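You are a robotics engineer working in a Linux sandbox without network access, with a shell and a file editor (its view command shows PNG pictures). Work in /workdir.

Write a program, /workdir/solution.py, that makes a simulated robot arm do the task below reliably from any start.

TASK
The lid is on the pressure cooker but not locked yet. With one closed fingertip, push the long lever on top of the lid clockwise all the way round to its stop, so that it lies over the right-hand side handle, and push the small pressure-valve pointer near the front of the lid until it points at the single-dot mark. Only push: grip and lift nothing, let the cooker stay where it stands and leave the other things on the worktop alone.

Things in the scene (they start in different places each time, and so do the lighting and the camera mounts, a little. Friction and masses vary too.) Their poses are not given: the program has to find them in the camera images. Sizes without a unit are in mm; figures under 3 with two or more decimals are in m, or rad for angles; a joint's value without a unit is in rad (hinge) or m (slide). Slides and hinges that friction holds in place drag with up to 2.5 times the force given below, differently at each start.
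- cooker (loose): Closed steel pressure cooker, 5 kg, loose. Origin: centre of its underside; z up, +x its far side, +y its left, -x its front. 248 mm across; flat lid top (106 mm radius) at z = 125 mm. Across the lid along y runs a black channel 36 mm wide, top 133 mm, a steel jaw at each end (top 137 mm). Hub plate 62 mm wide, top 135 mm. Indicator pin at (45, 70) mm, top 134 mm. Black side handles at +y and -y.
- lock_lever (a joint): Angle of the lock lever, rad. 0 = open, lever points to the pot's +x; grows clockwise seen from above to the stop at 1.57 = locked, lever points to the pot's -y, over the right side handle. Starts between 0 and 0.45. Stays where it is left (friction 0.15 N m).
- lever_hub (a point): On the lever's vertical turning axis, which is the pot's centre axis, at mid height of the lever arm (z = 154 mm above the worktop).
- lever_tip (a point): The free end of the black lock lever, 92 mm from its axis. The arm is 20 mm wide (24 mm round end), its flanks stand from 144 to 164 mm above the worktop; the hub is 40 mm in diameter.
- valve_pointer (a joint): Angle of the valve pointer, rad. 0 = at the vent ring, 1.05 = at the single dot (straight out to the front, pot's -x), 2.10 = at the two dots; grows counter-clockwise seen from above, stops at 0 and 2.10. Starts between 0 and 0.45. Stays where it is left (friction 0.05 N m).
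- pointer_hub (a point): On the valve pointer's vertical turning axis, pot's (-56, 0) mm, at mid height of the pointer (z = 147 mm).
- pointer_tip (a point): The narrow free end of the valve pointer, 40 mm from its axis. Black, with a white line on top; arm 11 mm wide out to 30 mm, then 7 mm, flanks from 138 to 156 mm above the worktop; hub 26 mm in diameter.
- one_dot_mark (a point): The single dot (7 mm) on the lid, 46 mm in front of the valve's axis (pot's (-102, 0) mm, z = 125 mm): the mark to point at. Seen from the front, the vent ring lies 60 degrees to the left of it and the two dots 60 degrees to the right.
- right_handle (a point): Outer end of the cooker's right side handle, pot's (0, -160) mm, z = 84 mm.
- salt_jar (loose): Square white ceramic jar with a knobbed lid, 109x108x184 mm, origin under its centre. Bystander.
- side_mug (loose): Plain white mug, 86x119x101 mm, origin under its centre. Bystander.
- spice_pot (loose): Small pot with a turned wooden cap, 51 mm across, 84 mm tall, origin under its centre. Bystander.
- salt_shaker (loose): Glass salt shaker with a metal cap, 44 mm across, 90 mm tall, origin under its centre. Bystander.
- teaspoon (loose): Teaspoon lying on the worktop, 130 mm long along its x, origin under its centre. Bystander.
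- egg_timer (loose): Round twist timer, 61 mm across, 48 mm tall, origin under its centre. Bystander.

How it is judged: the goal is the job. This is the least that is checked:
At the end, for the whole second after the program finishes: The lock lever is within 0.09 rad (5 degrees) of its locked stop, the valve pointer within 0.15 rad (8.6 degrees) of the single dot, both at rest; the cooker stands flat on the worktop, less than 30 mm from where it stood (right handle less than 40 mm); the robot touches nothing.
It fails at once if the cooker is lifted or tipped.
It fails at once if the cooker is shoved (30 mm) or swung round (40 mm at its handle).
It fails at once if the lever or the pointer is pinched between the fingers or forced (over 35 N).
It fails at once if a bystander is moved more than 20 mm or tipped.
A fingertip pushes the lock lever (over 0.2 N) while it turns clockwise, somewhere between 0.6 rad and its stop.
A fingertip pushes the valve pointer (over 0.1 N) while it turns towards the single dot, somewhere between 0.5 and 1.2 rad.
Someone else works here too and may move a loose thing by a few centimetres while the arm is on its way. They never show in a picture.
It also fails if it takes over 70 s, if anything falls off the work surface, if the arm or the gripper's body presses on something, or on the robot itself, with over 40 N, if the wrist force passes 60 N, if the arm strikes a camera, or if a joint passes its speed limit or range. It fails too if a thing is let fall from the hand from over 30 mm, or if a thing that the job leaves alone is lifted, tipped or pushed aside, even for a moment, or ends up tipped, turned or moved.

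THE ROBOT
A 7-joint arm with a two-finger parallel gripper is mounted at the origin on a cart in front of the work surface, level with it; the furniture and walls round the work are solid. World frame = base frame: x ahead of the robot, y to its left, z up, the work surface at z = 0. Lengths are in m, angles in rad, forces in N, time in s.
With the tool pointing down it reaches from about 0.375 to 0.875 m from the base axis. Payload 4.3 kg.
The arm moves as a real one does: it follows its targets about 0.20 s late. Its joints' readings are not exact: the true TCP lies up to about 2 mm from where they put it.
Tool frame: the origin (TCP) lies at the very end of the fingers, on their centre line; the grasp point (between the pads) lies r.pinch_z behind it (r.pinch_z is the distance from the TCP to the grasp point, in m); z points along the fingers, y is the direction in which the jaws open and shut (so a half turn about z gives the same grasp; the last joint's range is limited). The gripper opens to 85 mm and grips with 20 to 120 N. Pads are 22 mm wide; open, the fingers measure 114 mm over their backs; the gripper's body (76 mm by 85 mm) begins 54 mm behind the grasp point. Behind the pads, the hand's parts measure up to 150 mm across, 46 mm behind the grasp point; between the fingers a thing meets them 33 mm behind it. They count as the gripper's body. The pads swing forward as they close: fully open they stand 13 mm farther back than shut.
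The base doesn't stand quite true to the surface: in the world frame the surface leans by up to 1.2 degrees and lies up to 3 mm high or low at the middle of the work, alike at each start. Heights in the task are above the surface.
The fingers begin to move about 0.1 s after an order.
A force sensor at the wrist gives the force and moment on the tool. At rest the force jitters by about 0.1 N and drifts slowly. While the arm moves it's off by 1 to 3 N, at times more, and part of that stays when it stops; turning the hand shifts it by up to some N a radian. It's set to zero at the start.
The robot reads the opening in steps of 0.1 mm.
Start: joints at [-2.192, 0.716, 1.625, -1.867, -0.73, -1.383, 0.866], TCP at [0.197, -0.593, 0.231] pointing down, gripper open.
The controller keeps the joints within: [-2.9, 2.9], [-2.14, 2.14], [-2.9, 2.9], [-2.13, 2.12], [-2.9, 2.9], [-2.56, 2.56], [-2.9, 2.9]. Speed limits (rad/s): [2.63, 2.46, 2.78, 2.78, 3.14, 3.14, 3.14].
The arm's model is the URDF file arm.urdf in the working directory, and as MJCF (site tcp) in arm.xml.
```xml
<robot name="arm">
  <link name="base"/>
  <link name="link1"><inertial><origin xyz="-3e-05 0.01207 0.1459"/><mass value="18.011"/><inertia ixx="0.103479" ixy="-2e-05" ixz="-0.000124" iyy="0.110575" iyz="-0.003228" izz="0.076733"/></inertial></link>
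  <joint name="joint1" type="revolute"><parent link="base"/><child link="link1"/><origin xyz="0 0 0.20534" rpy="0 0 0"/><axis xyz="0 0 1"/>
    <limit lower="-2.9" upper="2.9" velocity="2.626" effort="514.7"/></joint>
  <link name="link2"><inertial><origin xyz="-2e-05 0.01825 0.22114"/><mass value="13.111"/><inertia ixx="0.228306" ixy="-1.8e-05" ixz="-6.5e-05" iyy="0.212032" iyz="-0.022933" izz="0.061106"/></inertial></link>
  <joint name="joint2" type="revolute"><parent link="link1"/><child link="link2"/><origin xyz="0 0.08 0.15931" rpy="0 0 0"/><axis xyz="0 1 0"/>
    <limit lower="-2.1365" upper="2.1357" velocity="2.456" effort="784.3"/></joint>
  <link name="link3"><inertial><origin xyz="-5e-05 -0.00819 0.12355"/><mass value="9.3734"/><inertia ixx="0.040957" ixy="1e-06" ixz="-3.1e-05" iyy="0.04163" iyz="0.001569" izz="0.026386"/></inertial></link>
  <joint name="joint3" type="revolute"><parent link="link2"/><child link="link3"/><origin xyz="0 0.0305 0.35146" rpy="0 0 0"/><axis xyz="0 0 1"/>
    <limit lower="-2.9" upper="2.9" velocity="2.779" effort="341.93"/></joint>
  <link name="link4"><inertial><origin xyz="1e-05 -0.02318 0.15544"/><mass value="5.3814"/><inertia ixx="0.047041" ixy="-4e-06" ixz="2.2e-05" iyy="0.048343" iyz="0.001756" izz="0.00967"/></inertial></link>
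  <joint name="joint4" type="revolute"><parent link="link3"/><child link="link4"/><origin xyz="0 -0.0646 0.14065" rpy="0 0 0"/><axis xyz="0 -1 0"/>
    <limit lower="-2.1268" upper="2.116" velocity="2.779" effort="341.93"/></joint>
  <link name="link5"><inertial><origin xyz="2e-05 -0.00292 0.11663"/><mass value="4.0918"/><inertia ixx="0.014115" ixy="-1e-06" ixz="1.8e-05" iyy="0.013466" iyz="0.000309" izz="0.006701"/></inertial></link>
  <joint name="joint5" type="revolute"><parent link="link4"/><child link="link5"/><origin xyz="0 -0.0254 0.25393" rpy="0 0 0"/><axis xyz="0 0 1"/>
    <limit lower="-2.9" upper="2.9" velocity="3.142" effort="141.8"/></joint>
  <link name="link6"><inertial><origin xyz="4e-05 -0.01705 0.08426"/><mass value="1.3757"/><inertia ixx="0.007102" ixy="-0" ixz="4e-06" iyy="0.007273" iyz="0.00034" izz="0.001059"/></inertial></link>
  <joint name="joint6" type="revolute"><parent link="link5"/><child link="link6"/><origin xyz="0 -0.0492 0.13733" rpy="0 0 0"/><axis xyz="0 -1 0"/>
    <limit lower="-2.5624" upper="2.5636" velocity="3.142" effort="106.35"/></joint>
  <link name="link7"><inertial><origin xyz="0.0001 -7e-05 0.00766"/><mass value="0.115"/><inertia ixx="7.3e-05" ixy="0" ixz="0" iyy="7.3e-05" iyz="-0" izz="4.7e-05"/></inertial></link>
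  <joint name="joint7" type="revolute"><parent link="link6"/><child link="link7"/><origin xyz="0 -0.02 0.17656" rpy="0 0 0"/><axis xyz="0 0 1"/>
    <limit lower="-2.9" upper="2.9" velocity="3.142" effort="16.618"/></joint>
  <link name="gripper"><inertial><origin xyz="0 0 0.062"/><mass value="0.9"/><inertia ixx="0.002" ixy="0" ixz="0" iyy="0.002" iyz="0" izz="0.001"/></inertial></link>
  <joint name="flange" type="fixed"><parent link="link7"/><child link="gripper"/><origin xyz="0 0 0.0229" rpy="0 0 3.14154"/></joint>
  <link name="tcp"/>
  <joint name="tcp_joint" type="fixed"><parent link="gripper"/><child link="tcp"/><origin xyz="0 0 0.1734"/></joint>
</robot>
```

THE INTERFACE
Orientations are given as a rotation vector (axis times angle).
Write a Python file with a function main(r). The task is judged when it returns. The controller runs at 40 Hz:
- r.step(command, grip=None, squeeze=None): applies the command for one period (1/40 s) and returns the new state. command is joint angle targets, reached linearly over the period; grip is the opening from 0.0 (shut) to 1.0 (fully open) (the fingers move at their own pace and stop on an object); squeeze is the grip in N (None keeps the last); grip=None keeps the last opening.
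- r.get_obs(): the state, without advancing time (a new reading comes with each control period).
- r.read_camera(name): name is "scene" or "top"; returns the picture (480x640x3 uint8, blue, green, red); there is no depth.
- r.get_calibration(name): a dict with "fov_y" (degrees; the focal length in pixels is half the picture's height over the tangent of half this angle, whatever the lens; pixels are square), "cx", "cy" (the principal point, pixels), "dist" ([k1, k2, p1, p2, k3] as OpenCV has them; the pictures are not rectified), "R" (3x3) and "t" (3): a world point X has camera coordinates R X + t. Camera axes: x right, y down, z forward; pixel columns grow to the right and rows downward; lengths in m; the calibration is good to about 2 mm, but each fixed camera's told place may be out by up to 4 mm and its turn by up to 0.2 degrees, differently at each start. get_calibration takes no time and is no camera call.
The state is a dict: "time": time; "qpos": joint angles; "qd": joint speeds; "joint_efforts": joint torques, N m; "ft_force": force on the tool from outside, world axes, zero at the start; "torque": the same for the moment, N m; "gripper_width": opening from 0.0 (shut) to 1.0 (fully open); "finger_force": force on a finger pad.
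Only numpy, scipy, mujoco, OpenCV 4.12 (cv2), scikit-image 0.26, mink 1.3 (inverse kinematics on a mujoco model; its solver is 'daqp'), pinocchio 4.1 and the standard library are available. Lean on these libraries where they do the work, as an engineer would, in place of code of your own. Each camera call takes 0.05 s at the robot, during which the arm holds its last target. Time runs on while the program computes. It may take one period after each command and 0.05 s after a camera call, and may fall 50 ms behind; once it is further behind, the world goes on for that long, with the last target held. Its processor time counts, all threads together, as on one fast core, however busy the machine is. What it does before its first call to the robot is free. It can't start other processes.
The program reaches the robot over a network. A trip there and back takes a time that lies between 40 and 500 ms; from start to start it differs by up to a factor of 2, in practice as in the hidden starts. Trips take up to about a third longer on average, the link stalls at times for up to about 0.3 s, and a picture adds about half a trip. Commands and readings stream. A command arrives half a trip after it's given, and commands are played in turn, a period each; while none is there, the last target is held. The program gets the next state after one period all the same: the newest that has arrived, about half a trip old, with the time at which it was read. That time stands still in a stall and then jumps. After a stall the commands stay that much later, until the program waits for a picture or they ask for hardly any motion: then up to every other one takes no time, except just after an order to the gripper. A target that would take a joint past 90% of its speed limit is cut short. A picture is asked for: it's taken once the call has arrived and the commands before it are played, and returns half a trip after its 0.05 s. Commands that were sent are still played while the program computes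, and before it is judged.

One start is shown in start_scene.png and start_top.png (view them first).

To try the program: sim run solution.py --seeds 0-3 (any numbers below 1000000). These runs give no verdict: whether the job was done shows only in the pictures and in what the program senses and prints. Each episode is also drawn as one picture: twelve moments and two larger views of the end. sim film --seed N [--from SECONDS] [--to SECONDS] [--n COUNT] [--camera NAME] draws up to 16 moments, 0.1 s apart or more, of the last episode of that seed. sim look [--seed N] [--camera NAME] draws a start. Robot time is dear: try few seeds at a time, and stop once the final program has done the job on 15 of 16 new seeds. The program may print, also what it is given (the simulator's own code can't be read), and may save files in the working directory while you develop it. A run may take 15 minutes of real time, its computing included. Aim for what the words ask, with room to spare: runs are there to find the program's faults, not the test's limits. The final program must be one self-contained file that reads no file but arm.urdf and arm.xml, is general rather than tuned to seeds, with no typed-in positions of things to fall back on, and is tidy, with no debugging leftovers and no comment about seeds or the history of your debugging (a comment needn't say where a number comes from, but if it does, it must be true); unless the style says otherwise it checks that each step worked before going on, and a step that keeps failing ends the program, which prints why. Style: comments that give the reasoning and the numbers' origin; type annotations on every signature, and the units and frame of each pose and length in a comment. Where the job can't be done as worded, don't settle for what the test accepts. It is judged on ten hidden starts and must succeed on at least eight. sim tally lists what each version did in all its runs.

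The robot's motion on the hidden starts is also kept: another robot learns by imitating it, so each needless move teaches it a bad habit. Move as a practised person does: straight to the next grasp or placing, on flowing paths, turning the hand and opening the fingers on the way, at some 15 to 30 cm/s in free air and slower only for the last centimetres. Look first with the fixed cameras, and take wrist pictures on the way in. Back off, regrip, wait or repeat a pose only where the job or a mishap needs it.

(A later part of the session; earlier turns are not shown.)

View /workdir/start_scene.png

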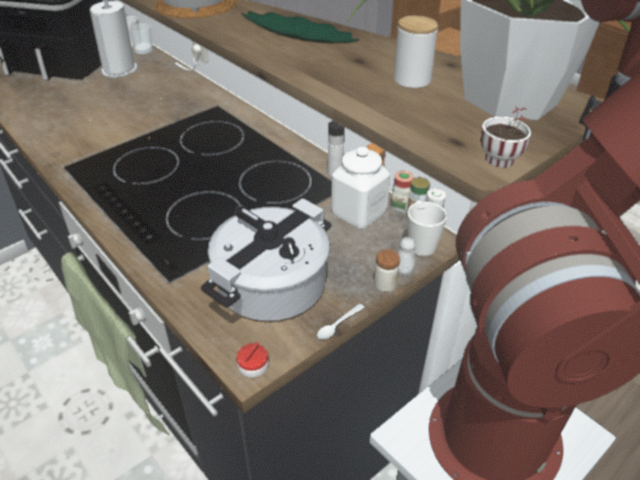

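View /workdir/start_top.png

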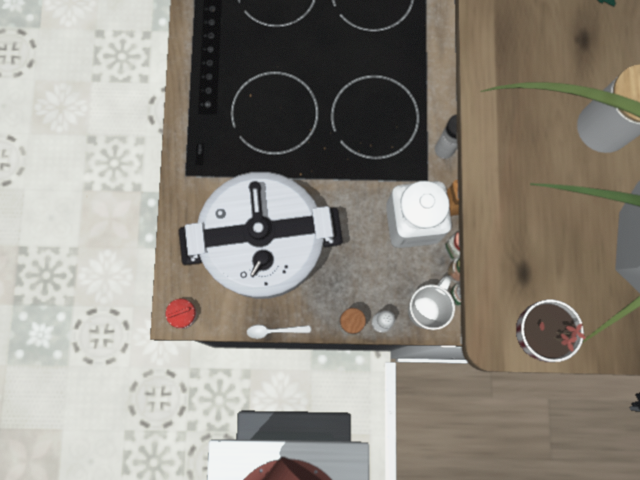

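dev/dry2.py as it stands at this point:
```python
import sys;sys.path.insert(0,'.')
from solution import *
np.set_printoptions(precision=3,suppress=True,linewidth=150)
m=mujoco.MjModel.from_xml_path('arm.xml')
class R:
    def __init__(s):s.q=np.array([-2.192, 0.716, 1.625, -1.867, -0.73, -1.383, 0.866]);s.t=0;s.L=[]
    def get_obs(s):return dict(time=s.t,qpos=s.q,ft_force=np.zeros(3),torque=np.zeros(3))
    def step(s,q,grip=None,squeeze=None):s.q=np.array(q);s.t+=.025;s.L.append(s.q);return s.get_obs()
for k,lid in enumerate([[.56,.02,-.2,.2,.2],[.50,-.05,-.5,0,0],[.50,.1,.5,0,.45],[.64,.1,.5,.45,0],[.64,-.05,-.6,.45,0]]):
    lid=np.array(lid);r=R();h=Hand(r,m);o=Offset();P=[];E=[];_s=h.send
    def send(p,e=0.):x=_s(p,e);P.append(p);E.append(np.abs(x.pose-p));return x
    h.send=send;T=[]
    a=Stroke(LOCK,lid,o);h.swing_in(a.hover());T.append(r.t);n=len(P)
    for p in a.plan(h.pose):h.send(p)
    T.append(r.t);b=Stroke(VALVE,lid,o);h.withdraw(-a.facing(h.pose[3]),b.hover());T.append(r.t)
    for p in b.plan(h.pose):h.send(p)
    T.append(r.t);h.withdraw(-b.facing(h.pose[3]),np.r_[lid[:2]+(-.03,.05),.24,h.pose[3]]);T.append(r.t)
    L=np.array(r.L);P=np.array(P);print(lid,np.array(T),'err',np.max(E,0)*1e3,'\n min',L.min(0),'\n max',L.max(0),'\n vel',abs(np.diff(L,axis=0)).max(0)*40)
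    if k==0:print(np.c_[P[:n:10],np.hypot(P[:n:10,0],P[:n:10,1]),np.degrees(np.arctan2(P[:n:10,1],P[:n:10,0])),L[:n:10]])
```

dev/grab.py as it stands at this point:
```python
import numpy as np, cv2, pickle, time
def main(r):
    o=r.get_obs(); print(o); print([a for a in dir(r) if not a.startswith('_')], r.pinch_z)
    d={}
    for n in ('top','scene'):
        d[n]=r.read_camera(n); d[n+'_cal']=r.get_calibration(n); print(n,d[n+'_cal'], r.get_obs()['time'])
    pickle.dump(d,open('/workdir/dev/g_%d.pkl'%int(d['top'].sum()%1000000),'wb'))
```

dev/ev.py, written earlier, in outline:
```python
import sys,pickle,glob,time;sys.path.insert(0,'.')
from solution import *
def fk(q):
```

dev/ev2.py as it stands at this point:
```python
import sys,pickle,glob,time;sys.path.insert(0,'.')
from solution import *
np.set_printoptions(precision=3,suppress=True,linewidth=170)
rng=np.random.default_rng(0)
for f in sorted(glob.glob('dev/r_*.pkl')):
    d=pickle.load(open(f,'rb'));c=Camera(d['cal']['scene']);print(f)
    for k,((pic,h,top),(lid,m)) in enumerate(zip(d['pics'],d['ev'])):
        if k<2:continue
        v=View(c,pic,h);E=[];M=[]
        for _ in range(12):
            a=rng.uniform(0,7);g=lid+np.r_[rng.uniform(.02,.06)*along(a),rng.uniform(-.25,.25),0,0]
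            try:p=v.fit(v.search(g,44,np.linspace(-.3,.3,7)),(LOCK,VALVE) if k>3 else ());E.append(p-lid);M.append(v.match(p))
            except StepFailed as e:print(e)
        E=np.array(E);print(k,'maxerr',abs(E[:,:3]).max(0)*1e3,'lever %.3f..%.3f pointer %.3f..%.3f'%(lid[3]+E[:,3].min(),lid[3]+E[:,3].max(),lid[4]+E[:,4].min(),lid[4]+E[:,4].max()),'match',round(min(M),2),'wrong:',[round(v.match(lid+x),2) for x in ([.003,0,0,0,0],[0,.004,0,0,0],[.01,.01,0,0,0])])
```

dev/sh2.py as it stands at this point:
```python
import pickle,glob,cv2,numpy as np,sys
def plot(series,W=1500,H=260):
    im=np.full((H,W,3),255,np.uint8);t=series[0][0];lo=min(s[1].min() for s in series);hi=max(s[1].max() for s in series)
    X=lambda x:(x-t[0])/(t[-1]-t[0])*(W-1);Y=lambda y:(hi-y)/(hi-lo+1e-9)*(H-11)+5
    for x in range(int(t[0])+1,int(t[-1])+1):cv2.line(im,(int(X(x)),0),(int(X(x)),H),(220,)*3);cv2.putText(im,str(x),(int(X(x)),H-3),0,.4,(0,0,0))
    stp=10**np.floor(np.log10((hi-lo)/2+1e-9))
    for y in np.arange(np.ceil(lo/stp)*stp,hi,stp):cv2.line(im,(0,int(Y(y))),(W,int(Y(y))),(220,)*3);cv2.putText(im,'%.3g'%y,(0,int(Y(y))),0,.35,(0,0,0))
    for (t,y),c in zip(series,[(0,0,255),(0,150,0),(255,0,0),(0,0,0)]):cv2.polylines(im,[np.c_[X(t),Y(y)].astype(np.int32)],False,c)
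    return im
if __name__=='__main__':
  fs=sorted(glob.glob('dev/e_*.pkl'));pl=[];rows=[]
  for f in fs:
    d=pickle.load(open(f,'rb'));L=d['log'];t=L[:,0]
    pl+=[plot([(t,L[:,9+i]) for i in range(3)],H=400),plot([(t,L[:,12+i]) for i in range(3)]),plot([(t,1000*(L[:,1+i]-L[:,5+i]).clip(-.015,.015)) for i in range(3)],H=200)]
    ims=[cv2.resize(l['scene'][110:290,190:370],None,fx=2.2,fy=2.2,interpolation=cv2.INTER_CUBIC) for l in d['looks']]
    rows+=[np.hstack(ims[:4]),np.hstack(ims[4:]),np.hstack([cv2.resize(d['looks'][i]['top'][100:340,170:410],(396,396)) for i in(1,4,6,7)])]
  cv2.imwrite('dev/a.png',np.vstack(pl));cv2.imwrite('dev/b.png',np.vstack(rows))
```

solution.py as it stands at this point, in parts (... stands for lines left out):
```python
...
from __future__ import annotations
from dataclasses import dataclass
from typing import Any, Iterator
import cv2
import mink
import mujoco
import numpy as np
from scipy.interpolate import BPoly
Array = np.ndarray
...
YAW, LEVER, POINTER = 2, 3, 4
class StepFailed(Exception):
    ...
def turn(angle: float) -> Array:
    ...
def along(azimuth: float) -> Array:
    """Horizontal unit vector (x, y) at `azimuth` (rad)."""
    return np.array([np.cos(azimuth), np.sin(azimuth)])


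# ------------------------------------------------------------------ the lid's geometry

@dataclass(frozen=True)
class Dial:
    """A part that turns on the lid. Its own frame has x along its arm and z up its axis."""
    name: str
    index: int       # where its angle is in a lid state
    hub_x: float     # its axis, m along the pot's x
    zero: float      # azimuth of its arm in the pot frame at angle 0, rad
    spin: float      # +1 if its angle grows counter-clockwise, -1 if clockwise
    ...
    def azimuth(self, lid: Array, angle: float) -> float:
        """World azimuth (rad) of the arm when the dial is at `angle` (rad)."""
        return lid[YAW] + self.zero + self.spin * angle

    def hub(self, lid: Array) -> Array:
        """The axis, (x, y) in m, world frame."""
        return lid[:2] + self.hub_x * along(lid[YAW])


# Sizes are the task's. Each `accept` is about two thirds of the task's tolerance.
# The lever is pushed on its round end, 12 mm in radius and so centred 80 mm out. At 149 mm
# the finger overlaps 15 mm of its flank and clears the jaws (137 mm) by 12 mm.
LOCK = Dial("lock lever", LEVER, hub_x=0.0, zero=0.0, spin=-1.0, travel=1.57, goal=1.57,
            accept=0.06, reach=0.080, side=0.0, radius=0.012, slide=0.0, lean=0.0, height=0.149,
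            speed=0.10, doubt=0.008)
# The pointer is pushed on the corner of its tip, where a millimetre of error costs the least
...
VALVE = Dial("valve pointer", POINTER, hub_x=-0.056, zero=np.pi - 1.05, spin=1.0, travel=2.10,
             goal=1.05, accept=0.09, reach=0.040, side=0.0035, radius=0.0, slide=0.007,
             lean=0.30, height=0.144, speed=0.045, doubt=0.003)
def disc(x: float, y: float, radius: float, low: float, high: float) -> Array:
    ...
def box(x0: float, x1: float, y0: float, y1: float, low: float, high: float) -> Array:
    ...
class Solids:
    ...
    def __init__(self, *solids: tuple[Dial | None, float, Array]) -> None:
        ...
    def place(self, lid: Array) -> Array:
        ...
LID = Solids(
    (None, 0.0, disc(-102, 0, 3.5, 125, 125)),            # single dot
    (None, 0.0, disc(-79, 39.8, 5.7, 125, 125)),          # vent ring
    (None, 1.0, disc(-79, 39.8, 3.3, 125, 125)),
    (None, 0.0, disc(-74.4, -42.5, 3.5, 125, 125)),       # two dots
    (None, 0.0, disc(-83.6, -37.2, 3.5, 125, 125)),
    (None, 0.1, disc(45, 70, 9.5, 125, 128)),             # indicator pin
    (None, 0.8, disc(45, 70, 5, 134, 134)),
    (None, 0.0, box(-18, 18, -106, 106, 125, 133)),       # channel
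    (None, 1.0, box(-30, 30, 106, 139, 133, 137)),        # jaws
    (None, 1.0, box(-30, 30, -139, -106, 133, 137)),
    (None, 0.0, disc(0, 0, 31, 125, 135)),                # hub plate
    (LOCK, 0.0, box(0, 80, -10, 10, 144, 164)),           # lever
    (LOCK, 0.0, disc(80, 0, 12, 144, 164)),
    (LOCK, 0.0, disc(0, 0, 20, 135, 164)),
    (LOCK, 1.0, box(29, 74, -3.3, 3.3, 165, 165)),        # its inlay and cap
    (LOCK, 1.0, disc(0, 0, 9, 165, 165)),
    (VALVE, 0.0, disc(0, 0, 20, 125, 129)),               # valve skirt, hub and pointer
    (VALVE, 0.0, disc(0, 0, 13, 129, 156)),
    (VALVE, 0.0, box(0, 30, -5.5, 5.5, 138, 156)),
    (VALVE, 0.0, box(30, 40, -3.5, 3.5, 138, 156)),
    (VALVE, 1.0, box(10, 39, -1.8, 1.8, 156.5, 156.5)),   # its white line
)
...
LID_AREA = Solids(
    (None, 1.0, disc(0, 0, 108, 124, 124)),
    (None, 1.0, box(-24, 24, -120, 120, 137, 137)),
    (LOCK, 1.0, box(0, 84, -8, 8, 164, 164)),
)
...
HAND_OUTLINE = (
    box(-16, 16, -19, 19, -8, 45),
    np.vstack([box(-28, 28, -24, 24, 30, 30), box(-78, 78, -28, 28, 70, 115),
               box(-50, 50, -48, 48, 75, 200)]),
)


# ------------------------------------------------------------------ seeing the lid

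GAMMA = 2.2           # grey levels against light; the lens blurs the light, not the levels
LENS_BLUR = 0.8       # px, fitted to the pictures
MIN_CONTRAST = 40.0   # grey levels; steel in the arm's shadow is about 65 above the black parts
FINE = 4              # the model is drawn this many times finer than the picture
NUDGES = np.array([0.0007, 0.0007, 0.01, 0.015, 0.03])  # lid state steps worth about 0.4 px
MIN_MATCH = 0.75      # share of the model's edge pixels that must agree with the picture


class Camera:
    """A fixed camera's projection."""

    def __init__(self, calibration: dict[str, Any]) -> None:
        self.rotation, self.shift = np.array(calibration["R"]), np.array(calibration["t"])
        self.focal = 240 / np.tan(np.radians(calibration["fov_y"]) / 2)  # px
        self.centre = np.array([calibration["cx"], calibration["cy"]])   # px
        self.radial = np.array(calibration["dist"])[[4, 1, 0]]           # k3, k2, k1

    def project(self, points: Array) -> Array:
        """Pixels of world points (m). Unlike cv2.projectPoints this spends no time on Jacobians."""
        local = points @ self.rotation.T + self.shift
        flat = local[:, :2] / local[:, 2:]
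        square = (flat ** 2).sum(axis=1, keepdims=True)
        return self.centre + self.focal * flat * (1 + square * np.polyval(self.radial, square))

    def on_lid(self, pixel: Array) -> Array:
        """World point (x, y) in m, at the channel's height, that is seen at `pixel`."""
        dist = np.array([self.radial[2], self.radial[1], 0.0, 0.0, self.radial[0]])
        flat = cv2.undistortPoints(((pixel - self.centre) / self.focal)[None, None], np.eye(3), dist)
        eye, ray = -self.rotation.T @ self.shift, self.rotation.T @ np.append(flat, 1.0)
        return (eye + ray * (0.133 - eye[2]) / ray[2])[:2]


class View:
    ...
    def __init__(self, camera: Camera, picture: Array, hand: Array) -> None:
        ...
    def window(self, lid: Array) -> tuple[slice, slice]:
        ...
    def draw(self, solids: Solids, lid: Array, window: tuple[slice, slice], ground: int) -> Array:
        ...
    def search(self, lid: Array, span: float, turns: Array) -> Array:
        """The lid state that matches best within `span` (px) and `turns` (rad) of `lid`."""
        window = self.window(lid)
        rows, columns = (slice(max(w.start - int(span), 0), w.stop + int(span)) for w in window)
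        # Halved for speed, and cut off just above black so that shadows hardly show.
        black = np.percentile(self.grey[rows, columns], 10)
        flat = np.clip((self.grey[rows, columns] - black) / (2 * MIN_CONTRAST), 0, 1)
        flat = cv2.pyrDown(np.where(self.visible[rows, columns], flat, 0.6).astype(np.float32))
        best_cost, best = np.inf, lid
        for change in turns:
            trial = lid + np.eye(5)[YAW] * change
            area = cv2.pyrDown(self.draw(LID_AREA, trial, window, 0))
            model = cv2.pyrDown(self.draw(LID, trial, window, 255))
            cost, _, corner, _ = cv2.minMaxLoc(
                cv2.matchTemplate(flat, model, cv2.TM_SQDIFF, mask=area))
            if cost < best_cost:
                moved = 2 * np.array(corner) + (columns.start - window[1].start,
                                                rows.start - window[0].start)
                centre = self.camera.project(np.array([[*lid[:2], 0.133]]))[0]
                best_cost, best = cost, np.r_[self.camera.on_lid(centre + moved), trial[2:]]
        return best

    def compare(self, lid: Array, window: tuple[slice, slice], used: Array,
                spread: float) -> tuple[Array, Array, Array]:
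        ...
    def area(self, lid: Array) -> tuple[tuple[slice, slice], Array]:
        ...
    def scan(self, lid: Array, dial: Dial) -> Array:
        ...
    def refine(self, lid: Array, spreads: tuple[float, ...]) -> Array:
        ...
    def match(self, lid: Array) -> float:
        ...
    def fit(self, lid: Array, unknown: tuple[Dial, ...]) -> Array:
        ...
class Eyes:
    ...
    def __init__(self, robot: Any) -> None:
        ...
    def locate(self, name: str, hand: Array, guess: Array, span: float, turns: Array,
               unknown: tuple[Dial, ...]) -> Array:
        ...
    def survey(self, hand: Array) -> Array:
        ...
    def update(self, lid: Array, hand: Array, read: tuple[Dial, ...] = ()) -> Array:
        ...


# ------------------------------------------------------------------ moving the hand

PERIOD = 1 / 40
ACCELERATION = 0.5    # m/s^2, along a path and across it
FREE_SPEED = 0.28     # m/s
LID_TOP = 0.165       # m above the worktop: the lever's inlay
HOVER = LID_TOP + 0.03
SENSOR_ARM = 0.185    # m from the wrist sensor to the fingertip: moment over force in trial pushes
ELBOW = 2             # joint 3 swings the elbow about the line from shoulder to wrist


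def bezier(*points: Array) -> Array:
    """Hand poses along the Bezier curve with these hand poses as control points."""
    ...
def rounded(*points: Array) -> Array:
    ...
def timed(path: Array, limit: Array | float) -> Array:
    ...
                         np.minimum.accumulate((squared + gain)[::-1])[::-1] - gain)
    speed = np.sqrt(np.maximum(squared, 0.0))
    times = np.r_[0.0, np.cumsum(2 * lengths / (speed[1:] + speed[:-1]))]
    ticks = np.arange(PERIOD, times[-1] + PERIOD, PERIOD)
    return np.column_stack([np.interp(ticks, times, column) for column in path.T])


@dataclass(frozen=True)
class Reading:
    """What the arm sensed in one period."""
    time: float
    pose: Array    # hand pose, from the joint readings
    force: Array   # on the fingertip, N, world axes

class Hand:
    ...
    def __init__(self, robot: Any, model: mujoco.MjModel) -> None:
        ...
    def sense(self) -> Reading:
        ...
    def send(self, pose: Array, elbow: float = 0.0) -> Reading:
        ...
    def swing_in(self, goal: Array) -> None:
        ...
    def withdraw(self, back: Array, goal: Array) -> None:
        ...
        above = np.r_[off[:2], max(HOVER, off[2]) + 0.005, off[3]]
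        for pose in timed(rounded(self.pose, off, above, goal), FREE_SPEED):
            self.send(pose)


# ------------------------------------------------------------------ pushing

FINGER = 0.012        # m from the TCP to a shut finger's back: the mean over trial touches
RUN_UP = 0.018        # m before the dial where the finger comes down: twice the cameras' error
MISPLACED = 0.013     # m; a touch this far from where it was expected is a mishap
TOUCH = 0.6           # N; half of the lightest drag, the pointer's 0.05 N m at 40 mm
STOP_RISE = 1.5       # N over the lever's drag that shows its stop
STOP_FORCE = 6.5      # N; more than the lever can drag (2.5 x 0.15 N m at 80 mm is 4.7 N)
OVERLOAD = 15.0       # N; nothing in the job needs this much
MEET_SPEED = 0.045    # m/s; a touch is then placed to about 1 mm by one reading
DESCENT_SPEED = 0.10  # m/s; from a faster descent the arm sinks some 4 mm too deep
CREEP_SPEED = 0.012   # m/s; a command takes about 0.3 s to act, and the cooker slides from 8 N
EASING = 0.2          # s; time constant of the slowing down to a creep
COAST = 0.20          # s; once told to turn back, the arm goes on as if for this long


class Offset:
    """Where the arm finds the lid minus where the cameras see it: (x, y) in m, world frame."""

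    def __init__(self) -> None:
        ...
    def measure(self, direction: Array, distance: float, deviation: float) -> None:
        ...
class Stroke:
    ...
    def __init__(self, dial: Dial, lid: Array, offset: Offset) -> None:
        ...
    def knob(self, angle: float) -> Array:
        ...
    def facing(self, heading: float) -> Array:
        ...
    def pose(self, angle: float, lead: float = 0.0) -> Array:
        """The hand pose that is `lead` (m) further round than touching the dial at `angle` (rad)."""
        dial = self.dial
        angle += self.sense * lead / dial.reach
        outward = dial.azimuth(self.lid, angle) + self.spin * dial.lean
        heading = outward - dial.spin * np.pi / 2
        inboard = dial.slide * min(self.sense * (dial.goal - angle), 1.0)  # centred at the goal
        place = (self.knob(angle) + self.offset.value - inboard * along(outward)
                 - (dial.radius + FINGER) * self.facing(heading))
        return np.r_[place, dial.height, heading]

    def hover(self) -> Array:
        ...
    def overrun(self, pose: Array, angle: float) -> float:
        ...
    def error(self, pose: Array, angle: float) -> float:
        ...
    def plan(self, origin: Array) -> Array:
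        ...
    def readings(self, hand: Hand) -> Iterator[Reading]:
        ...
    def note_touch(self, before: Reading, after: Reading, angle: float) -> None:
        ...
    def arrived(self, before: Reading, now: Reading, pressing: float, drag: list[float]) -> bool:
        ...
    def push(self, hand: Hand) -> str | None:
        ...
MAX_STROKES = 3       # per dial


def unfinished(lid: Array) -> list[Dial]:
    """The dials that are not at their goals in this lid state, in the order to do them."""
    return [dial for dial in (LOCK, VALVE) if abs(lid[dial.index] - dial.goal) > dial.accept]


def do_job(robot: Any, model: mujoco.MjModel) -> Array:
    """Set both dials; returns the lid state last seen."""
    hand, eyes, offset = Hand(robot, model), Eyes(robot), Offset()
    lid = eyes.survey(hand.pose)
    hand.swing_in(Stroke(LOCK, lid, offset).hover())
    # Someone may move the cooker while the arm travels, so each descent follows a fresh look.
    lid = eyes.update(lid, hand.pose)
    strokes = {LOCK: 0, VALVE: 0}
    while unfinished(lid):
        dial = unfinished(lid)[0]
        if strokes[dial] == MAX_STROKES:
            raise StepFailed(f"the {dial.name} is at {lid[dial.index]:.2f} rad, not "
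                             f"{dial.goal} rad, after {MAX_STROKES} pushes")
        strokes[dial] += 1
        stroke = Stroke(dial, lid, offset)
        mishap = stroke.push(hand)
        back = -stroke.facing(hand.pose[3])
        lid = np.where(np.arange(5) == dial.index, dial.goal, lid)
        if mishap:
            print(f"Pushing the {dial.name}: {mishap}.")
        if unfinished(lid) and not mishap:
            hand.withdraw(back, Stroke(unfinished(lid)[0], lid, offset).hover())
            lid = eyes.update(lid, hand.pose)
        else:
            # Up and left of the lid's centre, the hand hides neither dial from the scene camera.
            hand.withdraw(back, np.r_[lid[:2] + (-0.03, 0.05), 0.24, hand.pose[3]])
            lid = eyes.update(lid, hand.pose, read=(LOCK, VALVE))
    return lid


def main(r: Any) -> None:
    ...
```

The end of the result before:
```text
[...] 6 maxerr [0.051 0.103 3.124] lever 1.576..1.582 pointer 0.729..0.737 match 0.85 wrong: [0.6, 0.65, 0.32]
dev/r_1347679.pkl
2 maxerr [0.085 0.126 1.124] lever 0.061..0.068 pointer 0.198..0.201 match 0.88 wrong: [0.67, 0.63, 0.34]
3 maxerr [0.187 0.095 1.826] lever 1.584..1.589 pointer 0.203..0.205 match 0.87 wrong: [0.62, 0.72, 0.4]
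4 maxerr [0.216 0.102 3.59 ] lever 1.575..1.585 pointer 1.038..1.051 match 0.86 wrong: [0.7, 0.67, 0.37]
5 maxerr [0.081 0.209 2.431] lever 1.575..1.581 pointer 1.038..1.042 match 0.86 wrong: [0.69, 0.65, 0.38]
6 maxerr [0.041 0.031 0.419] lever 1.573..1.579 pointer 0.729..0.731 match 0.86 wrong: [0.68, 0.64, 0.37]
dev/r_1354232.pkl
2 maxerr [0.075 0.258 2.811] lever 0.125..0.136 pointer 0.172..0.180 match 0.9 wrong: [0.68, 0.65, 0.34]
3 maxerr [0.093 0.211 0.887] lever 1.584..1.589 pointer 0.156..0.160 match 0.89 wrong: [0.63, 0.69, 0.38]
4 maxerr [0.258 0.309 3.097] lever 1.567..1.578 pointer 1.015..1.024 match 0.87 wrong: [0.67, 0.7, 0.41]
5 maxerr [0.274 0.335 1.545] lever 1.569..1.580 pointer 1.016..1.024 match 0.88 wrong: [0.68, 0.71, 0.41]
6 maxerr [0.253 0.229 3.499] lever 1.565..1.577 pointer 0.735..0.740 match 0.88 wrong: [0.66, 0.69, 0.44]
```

```bash
cd /workdir; python - <<'E'
s=open('solution.py').read()
def rep(a,b):
    global s
    assert s.count(a)==1,a
    s=s.replace(a,b)
rep("FINGER = 0.012        # m from the TCP to a shut finger's back: the mean over trial touches","FINGER = 0.013        # m from the TCP to a shut finger's back, measured by touch from both sides")
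rep("COAST = 0.20  ","COAST = 0.18  ")
rep("STOP_FORCE = 6.5 ","STOP_FORCE = 5.2 ")
rep("the cooker slides from 8 N","the cooker slides from some 6 N")
rep("DESCENT_SPEED = 0.10  # m/s; from a faster descent the arm sinks some 4 mm too deep","DESCENT_SPEED = 0.12  # m/s for the last 5 cm down")
rep("MIN_MATCH = 0.75      # share of the model's edge pixels that must agree with the picture","MIN_MATCH = 0.65      # see View.match: true fits score over 0.8, a fit 14 mm off under 0.45")
rep("dial.slide * min(self.sense * (dial.goal - angle), 1.0)","dial.slide * self.sense * (dial.goal - angle)")
a=s.index("# Sizes are the task's.");b=s.index("def disc(")
s=s[:a]+'''# Sizes are the task's, and each `accept` is about two thirds of its tolerance. The heights
# leave room for the worktop's 3 mm and for the 4 mm that the arm sags after a descent.
# A finger that slid inwards would wedge on its own friction, so it is made to slide outwards.
#
# The lever is pushed on its round end, 12 mm in radius and so centred 80 mm out. At 149 mm
# the finger overlaps 15 mm of its flank and clears the jaws (137 mm) by 12 mm.
LOCK = Dial("lock lever", LEVER, hub_x=0.0, zero=0.0, spin=-1.0, travel=1.57, goal=1.57,
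            accept=0.06, reach=0.080, side=0.0, radius=0.012, slide=0.003, lean=0.0,
            height=0.149, speed=0.10, doubt=0.006)
# The pointer is pushed on the corner of its tip, where a millimetre of error costs the least
# angle. The step in its flank would touch first at a lean under atan(2/10) = 0.2 rad.
# At 144 mm the finger overlaps 12 mm of its flank and clears the channel (133 mm) by 11 mm.
VALVE = Dial("valve pointer", POINTER, hub_x=-0.056, zero=np.pi - 1.05, spin=1.0, travel=2.10,
             goal=1.05, accept=0.09, reach=0.040, side=0.0035, radius=0.0, slide=0.007, lean=0.30,
             height=0.144, speed=0.045, doubt=0.003)


'''+s[b:]
a=s.index("        self.focal = 240");b=s.index("        eye, ray = ")
s=s[:a]+'''        focal = 240 / np.tan(np.radians(calibration["fov_y"]) / 2)  # px
        self.centre = np.array([calibration["cx"], calibration["cy"]])
        self.matrix = np.array([[focal, 0, self.centre[0]], [0, focal, self.centre[1]], [0, 0, 1]])
        self.distortion = np.array(calibration["dist"], dtype=float)

    def project(self, points: Array) -> Array:
        """Pixels of points given in m, world frame."""
        return cv2.projectPoints(points, self.rotation, self.shift, self.matrix,
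                                 self.distortion)[0][:, 0]

    def on_lid(self, pixel: Array) -> Array:
        """World point (x, y) in m, at the channel's height, that is seen at `pixel`."""
        flat = cv2.undistortPoints(pixel[None, None], self.matrix, self.distortion)
'''+s[b:]
rep("(0.133 - eye[2])","(CHANNEL_TOP - eye[2])")
rep("[[*lid[:2], 0.133]]","[[*lid[:2], CHANNEL_TOP]]")
rep("LID_TOP = 0.165       # m above the worktop: the lever's inlay\nHOVER = LID_TOP + 0.03","HOVER = LID_TOP + 0.03  # m; height of the TCP when crossing the lid")
rep('''@dataclass(frozen=True)
class Dial:''','''CHANNEL_TOP = 0.133   # m above the worktop
LID_TOP = 0.165       # m above the worktop: the lever's inlay, the lid's highest part


@dataclass(frozen=True)
class Dial:''')
rep('''def do_job(robot: Any, model: mujoco.MjModel) -> Array:
    """Set both dials; returns the lid state last seen."""''','''def change(old: Array, new: Array) -> str:
    """How far the cooker stands in lid state `new` from where it stood in `old`, in words."""
    return (f"{1000 * np.linalg.norm((new - old)[:2]):.0f} mm and "
            f"{np.degrees(abs(new[YAW] - old[YAW])):.1f} degrees")


def do_job(robot: Any, model: mujoco.MjModel) -> None:
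    """Set both dials, going on only when a step has been felt or seen to work."""''')
rep("""    lid = eyes.survey(hand.pose)
    hand.swing_in(Stroke(LOCK, lid, offset).hover())""","""    surveyed = eyes.survey(hand.pose)
    hand.swing_in(Stroke(LOCK, surveyed, offset).hover())""")
rep("""    lid = eyes.update(lid, hand.pose)
    strokes""","""    lid = untouched = eyes.update(surveyed, hand.pose)
    if np.linalg.norm((lid - surveyed)[:2]) > 0.003:
        print(f"The cooker was moved by {change(surveyed, lid)} while the arm was on its way.")
    strokes""")
a=s.index("    return lid\n\n\ndef main")
s=s[:a]+'''    print(f"Done in {sum(strokes.values())} pushes: lever seen at {lid[LEVER]:.2f} rad, pointer at "
          f"{lid[POINTER]:.2f} rad, cooker shifted by {change(untouched, lid)}.")


def main(r: Any) -> None:
    """Do the job with robot `r`, or print why it could not be done."""
    model = mujoco.MjModel.from_xml_path("arm.xml")
    try:
        do_job(r, model)
    except StepFailed as failure:
        print(f"Gave up: {failure}.")
'''
open('solution.py','w').write(s)
E
sed -i 's/c.focal>650/c.matrix[0,0]>650/' dev/tail.py
OMP_NUM_THREADS=1 python dev/ev.py | head -12; python dev/dry2.py | grep err; sim run solution.py --seeds 100-105
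```

```text
top [ 0.5663  0.0054 -0.1082  0.052   0.3016] 0.94 scene [-0.0092 -0.0004 -0.0007  0.0125 -0.0009] 0.91 0.218 0.053
top [ 0.5665  0.0598 -0.3683  0.2427  0.2278] 0.98 scene [ 0.0024 -0.002  -0.001  -0.0095  0.0039] 0.96 0.208 0.048
top [ 0.5791  0.0035 -0.158   0.3401  0.3402] 0.9 scene [ 0.0042  0.0016  0.0014 -0.0002  0.0005] 0.94 0.199 0.051
top [ 0.5422  0.0183 -0.3265  0.273   0.3448] 0.93 scene [-0.0084  0.0059 -0.0027 -0.0083 -0.0017] 0.94 0.208 0.052
top [ 0.5663  0.0054 -0.1082  0.052   0.3016] 0.94 scene [-0.0092 -0.0004 -0.0007  0.0125 -0.0009] 0.91 0.219 0.051
top 1 [ 0.  -0.3  1.3] [0.0405 0.3567] 0.94 0.059
top 2 [-0.1 -0.3  2.3] [0.0411 0.2823] 0.94 0.056
the arm hides the lid
top 4 [-1.1  1.6 -3.4] [1.5825 0.3016] 0.81 0.057
top 5 [-1.1  2.  -2.7] [1.5821 0.3016] 0.83 0.053
top 6 [-2.3 -0.1 12.2] [1.582 1.05 ] 0.71 0.055
top 7 [-1.1  1.2 -0.5] [1.5859 1.2935] 0.89 0.074
[ 0.56  0.02 -0.2   0.2   0.2 ] [ 3.575  7.525  9.025 11.925 13.125] err [0. 0. 0. 0.] 
[ 0.5  -0.05 -0.5   0.    0.  ] [ 3.25   7.375  8.85  11.975 13.1  ] err [0.898 0.019 0.314 0.   ] 
[0.5  0.1  0.5  0.   0.45] [ 3.725  7.85   9.375 12.025 13.425] err [1.623 0.248 0.588 0.001] 
[0.64 0.1  0.5  0.45 0.  ] [ 4.     7.75   9.225 12.35  13.75 ] err [0. 0. 0. 0.] 
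[ 0.64 -0.05 -0.6   0.45  0.  ] [ 3.55   7.3    8.775 11.9   13.025] err [0. 0. 0. 0.] 
seed 100: ran (1.92 s, 0.25 s of it while the program computed)
  peaks (forces smoothed over 0.04 s; joint_speed as a share of its limit): {'wrist_N': 0.03, 'joint_speed': 0.0}
  printed:
    Gave up: the lid cannot be made out in the top camera's picture.
seed 101: ran (14.38 s, 0.06 s of it while the program computed)
  peaks (forces smoothed over 0.04 s; joint_speed as a share of its limit): {'wrist_N': 9.29, 'joint_speed': 0.61}
  printed:
    Done in 2 pushes: lever seen at 1.57 rad, pointer at 1.04 rad, cooker shifted by 1 mm and 0.3 degrees.
seed 102: ran (14.54 s, 0.06 s of it while the program computed)
  peaks (forces smoothed over 0.04 s; joint_speed as a share of its limit): {'wrist_N': 9.21, 'joint_speed': 0.61}
  printed:
    Done in 2 pushes: lever seen at 1.56 rad, pointer at 1.10 rad, cooker shifted by 2 mm and 1.1 degrees.
seed 103: ran (13.84 s, 0.07 s of it while the program computed)
  peaks (forces smoothed over 0.04 s; joint_speed as a share of its limit): {'wrist_N': 8.34, 'joint_speed': 0.61}
  printed:
    Done in 2 pushes: lever seen at 1.58 rad, pointer at 1.07 rad, cooker shifted by 1 mm and 1.2 degrees.
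seed 104: ran (13.39 s, 0.07 s of it while the program computed)
  peaks (forces smoothed over 0.04 s; joint_speed as a share of its limit): {'wrist_N': 10.08, 'joint_speed': 0.61}
  printed:
    Done in 2 pushes: lever seen at 1.57 rad, pointer at 1.02 rad, cooker shifted by 1 mm and 0.2 degrees.
seed 105: ran (14.32 s, 0.07 s of it while the program computed)
  peaks (forces smoothed over 0.04 s; joint_speed as a share of its limit): {'wrist_N': 7.75, 'joint_speed': 0.61}
  printed:
    Done in 2 pushes: lever seen at 1.58 rad, pointer at 1.03 rad, cooker shifted by 0 mm and 0.4 degrees.
seed 101 drawn, picture: /workdir/pics/film_24_101.png
seed 102 drawn, picture: /workdir/pics/film_24_102.png
seed 103 drawn, picture: /workdir/pics/film_24_103.png
seed 104 drawn, picture: /workdir/pics/film_24_104.png
seed 105 drawn, picture: /workdir/pics/film_24_105.png
6 run
```

```bash
cd /workdir; mkdir -p dev/old; mv dev/g_*.pkl dev/old/; sim run dev/grab.py --seeds 100 >/dev/null; cat > dev/t.py <<'E'
import sys;sys.path.insert(0,'dev')
from ev import *
for f in sorted(glob.glob('dev/g_*.pkl')):
    d=pickle.load(open(f,'rb'));c=Camera(d['top_cal']);v=View(c,d['top'],fk(Q0))
    p=v.search(np.r_[c.on_lid(c.centre),0,.22,.22],170,np.linspace(-.9,.9,13));print('s',p)
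    p=v.fit(p,(LOCK,VALVE));print(p,v.match(p))
    w,u=v.area(p);M,e,_=v.compare(p,w,u,2.)
    cv2.imwrite('dev/b.png',np.vstack([np.hstack([d['top'],d['scene']]),cv2.cvtColor(cv2.resize((np.hstack([v.grey[w]/255,M,e*u*.7+.5]).clip(0,1)*255).astype(np.uint8),(1280,420)),cv2.COLOR_GRAY2BGR)]))
E
python dev/t.py
```

View /workdir/dev/b.png

```text
s [ 0.3371 -0.0905 -0.      0.22    0.22  ]
[ 0.337  -0.0905  0.0055  1.5443  0.1236] 0.5136162127929069
```

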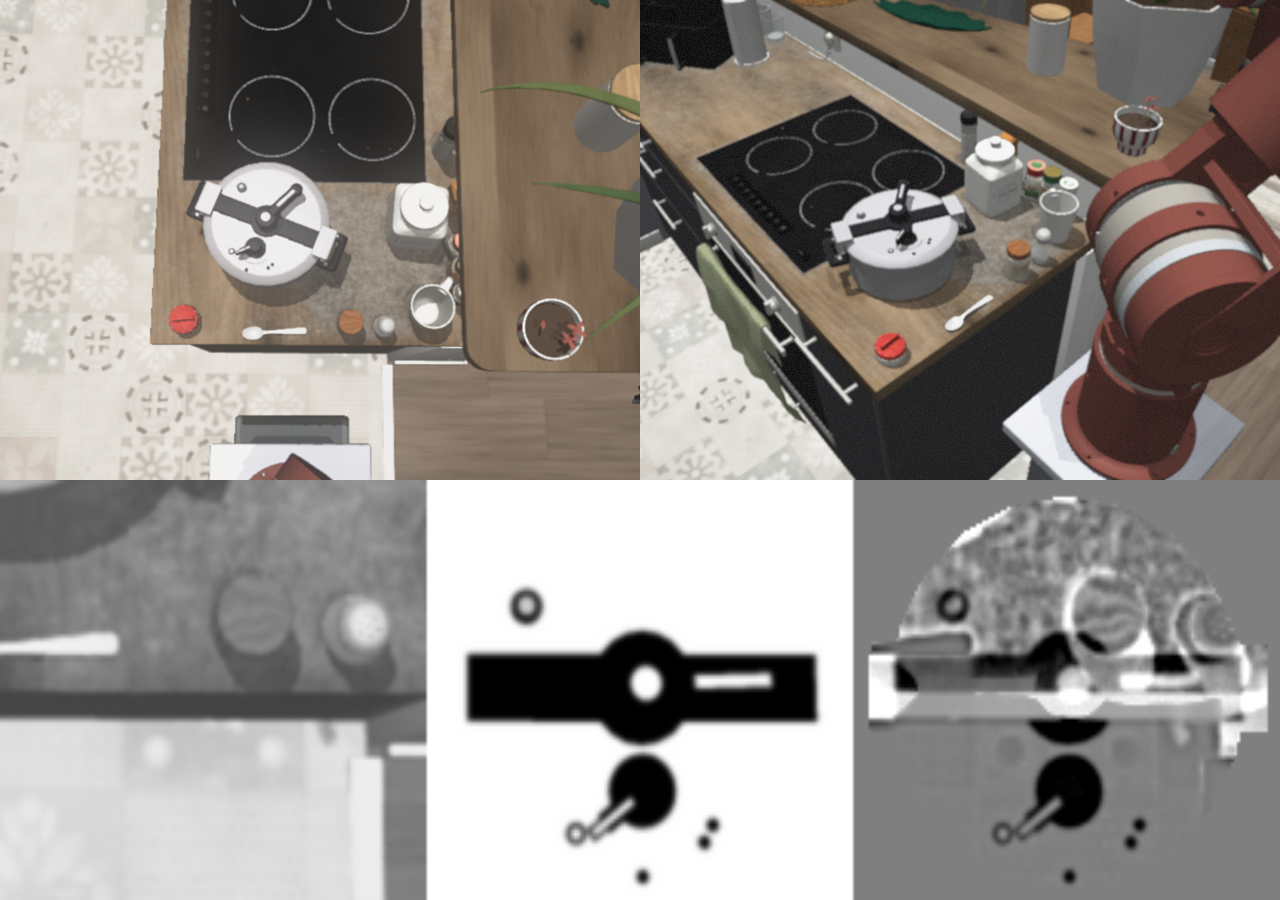

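```bash
cd /workdir; python - <<'E'
s=open('solution.py').read()
def rep(a,b):
    global s
    assert s.count(a)==1,a
    s=s.replace(a,b)
a=s.index("        # Halved for speed");b=s.index("        for change in turns")
s=s[:a]+'''        # Halved for speed. The logarithm plays shadows down, and the normalised correlation
        # does not mind glare, which can lift the black parts to mid grey.
        flat, visible = np.log(self.grey[rows, columns] + 1), self.visible[rows, columns]
        flat = cv2.pyrDown(np.where(visible, flat - flat[visible].mean(), 0.0).astype(np.float32))
        best_score, best = -np.inf, lid
'''+s[b:]
rep("""        for change in turns:
            trial = lid + np.eye(5)[YAW] * change
            area = cv2.pyrDown(self.draw(LID_AREA, trial, window, 0))
""","""        for extra_yaw in turns:
            trial = lid + np.eye(5)[YAW] * extra_yaw
            area = (cv2.pyrDown(self.draw(LID_AREA, trial, window, 0)) > 0.5).astype(np.uint8)
""")
rep("""            cost, _, corner, _ = cv2.minMaxLoc(
                cv2.matchTemplate(flat, model, cv2.TM_SQDIFF, mask=area))
            if cost < best_cost:""","""            scores = cv2.matchTemplate(flat, model, cv2.TM_CCOEFF_NORMED, mask=area)
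            _, score, _, corner = cv2.minMaxLoc(np.nan_to_num(scores, posinf=0.0, neginf=0.0))
            if score > best_score:""")
rep("best_cost, best = cost,","best_score, best = score,")
rep("MIN_CONTRAST = 40.0   # grey levels; steel in the arm's shadow is about 65 above the black parts","MIN_CONTRAST = 30.0   # grey levels; about half of what shadowed steel has over the black parts")
rep("true fits score over 0.8, a fit 14 mm off under 0.45","true fits score 0.8 or more, false ones 0.3 to 0.5")
open('solution.py','w').write(s)
E
cat > dev/ev3.py <<'E'
import sys;sys.path.insert(0,'dev')
from ev import *
import solution
rng=np.random.default_rng(0);S=[];_mt=cv2.matchTemplate
def mt(*a,**k):
    s=_mt(*a,**k);S.append(np.nan_to_num(s,posinf=0,neginf=0));return s
cv2.matchTemplate=mt
def margin():
    m=np.max(S,0);S.clear();_,b,_,c=cv2.minMaxLoc(m);cv2.circle(m,c,8,-1,-1);return b,m.max()
def alter(p,k):
    l=(p/255.)**2.2;l=[l,l+.07,l*.45,l*1.6+.02][k];return (np.clip(l,0,1)**(1/2.2)*255+(k>0)*rng.normal(0,2,p.shape)).clip(0,255).astype(np.uint8)
firsts=[];later=[]
for f in glob.glob('dev/g_*.pkl')+glob.glob('dev/old/g_*.pkl'):
    d=pickle.load(open(f,'rb'));firsts.append((d['top_cal'],d['top']))
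for f in glob.glob('dev/r_*.pkl'):
    d=pickle.load(open(f,'rb'));firsts.append((d['cal']['top'],d['pics'][0][0]))
    later+=[(d['cal']['scene'],p,h,l,k>3) for k,((p,h,_),(l,m)) in enumerate(zip(d['pics'],d['ev'])) if 2<=k<=4]
for f in glob.glob('dev/e_*.pkl'):
    d=pickle.load(open(f,'rb'));_,p=first(d['cal'],d['looks'][0]);S.clear()
    for i,a in((1,p[3:]),(4,[1.57,p[4]]),(7,[1.57,1.28 if p[1]<.03 else 1.15])):later.append((d['cal']['scene'],d['looks'][i]['scene'],fk(d['looks'][i]['q']),np.r_[p[:3],a],i==7))
ref={}
for k in range(4):
    o=[]
    for i,(cal,pic) in enumerate(firsts):
        c=Camera(cal);v=View(c,alter(pic,k),fk(Q0));p=v.fit(v.search(np.r_[c.on_lid(c.centre),0,.22,.22],170,np.linspace(-.9,.9,13)),(LOCK,VALVE));b,s=margin();o.append([b,b-s,v.match(p),*abs(p-ref.setdefault(i,p))])
    o=np.array(o);print('first',k,o[:,:3].min(0),o[:,3:].max(0));o=[]
    for cal,pic,h,lid,rd in later:
        v=View(Camera(cal),alter(pic,k),h)
        for _ in range(3):
            g=lid+np.r_[rng.uniform(0,.06)*along(rng.uniform(0,7)),rng.uniform(-.25,.25),0,0]
            p=v.fit(v.search(g,44,np.linspace(-.3,.3,7)),(LOCK,VALVE) if rd else ());b,s=margin();o.append([b,b-s,v.match(p),*(abs(p-lid)*[1,1,1,rd,rd])])
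    o=np.array(o);print('later',k,o[:,:3].min(0),o[:,3:].max(0),(o[:,3:5].max(1)>.003).sum(),len(o))
E
OMP_NUM_THREADS=1 python dev/ev3.py
```

```text
top [ 0.5665  0.0598 -0.3683  0.2427  0.2278] 0.98 scene [ 0.0024 -0.002  -0.001  -0.0095  0.0039] 0.96 0.261 0.052
top [ 0.5663  0.0054 -0.1082  0.052   0.3016] 0.94 scene [-0.0092 -0.0004 -0.0007  0.0125 -0.0009] 0.91 0.257 0.042
first 0 [0.8347 0.273  0.9062] [0. 0. 0. 0. 0.]
later 0 [0.6077 0.1844 0.8208] [0.0007 0.0004 0.0094 0.0215 0.0506] 0 54
first 1 [0.8338 0.2979 0.9045] [0.     0.     0.0003 0.0009 0.0037]
later 1 [0.4661 0.1286 0.8059] [0.0008 0.0005 0.0102 0.0222 0.0492] 0 54
first 2 [0.8347 0.2727 0.8933] [0.     0.     0.0002 0.0006 0.0082]
later 2 [0.5712 0.1993 0.8245] [0.0006 0.0004 0.0091 0.023  0.0447] 0 54
first 3 [0.8378 0.2764 0.8104] [0.0001 0.0002 0.0005 0.0025 0.0078]
later 3 [0.5516 0.1641 0.7491] [0.0008 0.0007 0.0117 0.0177 0.0541] 0 54
```

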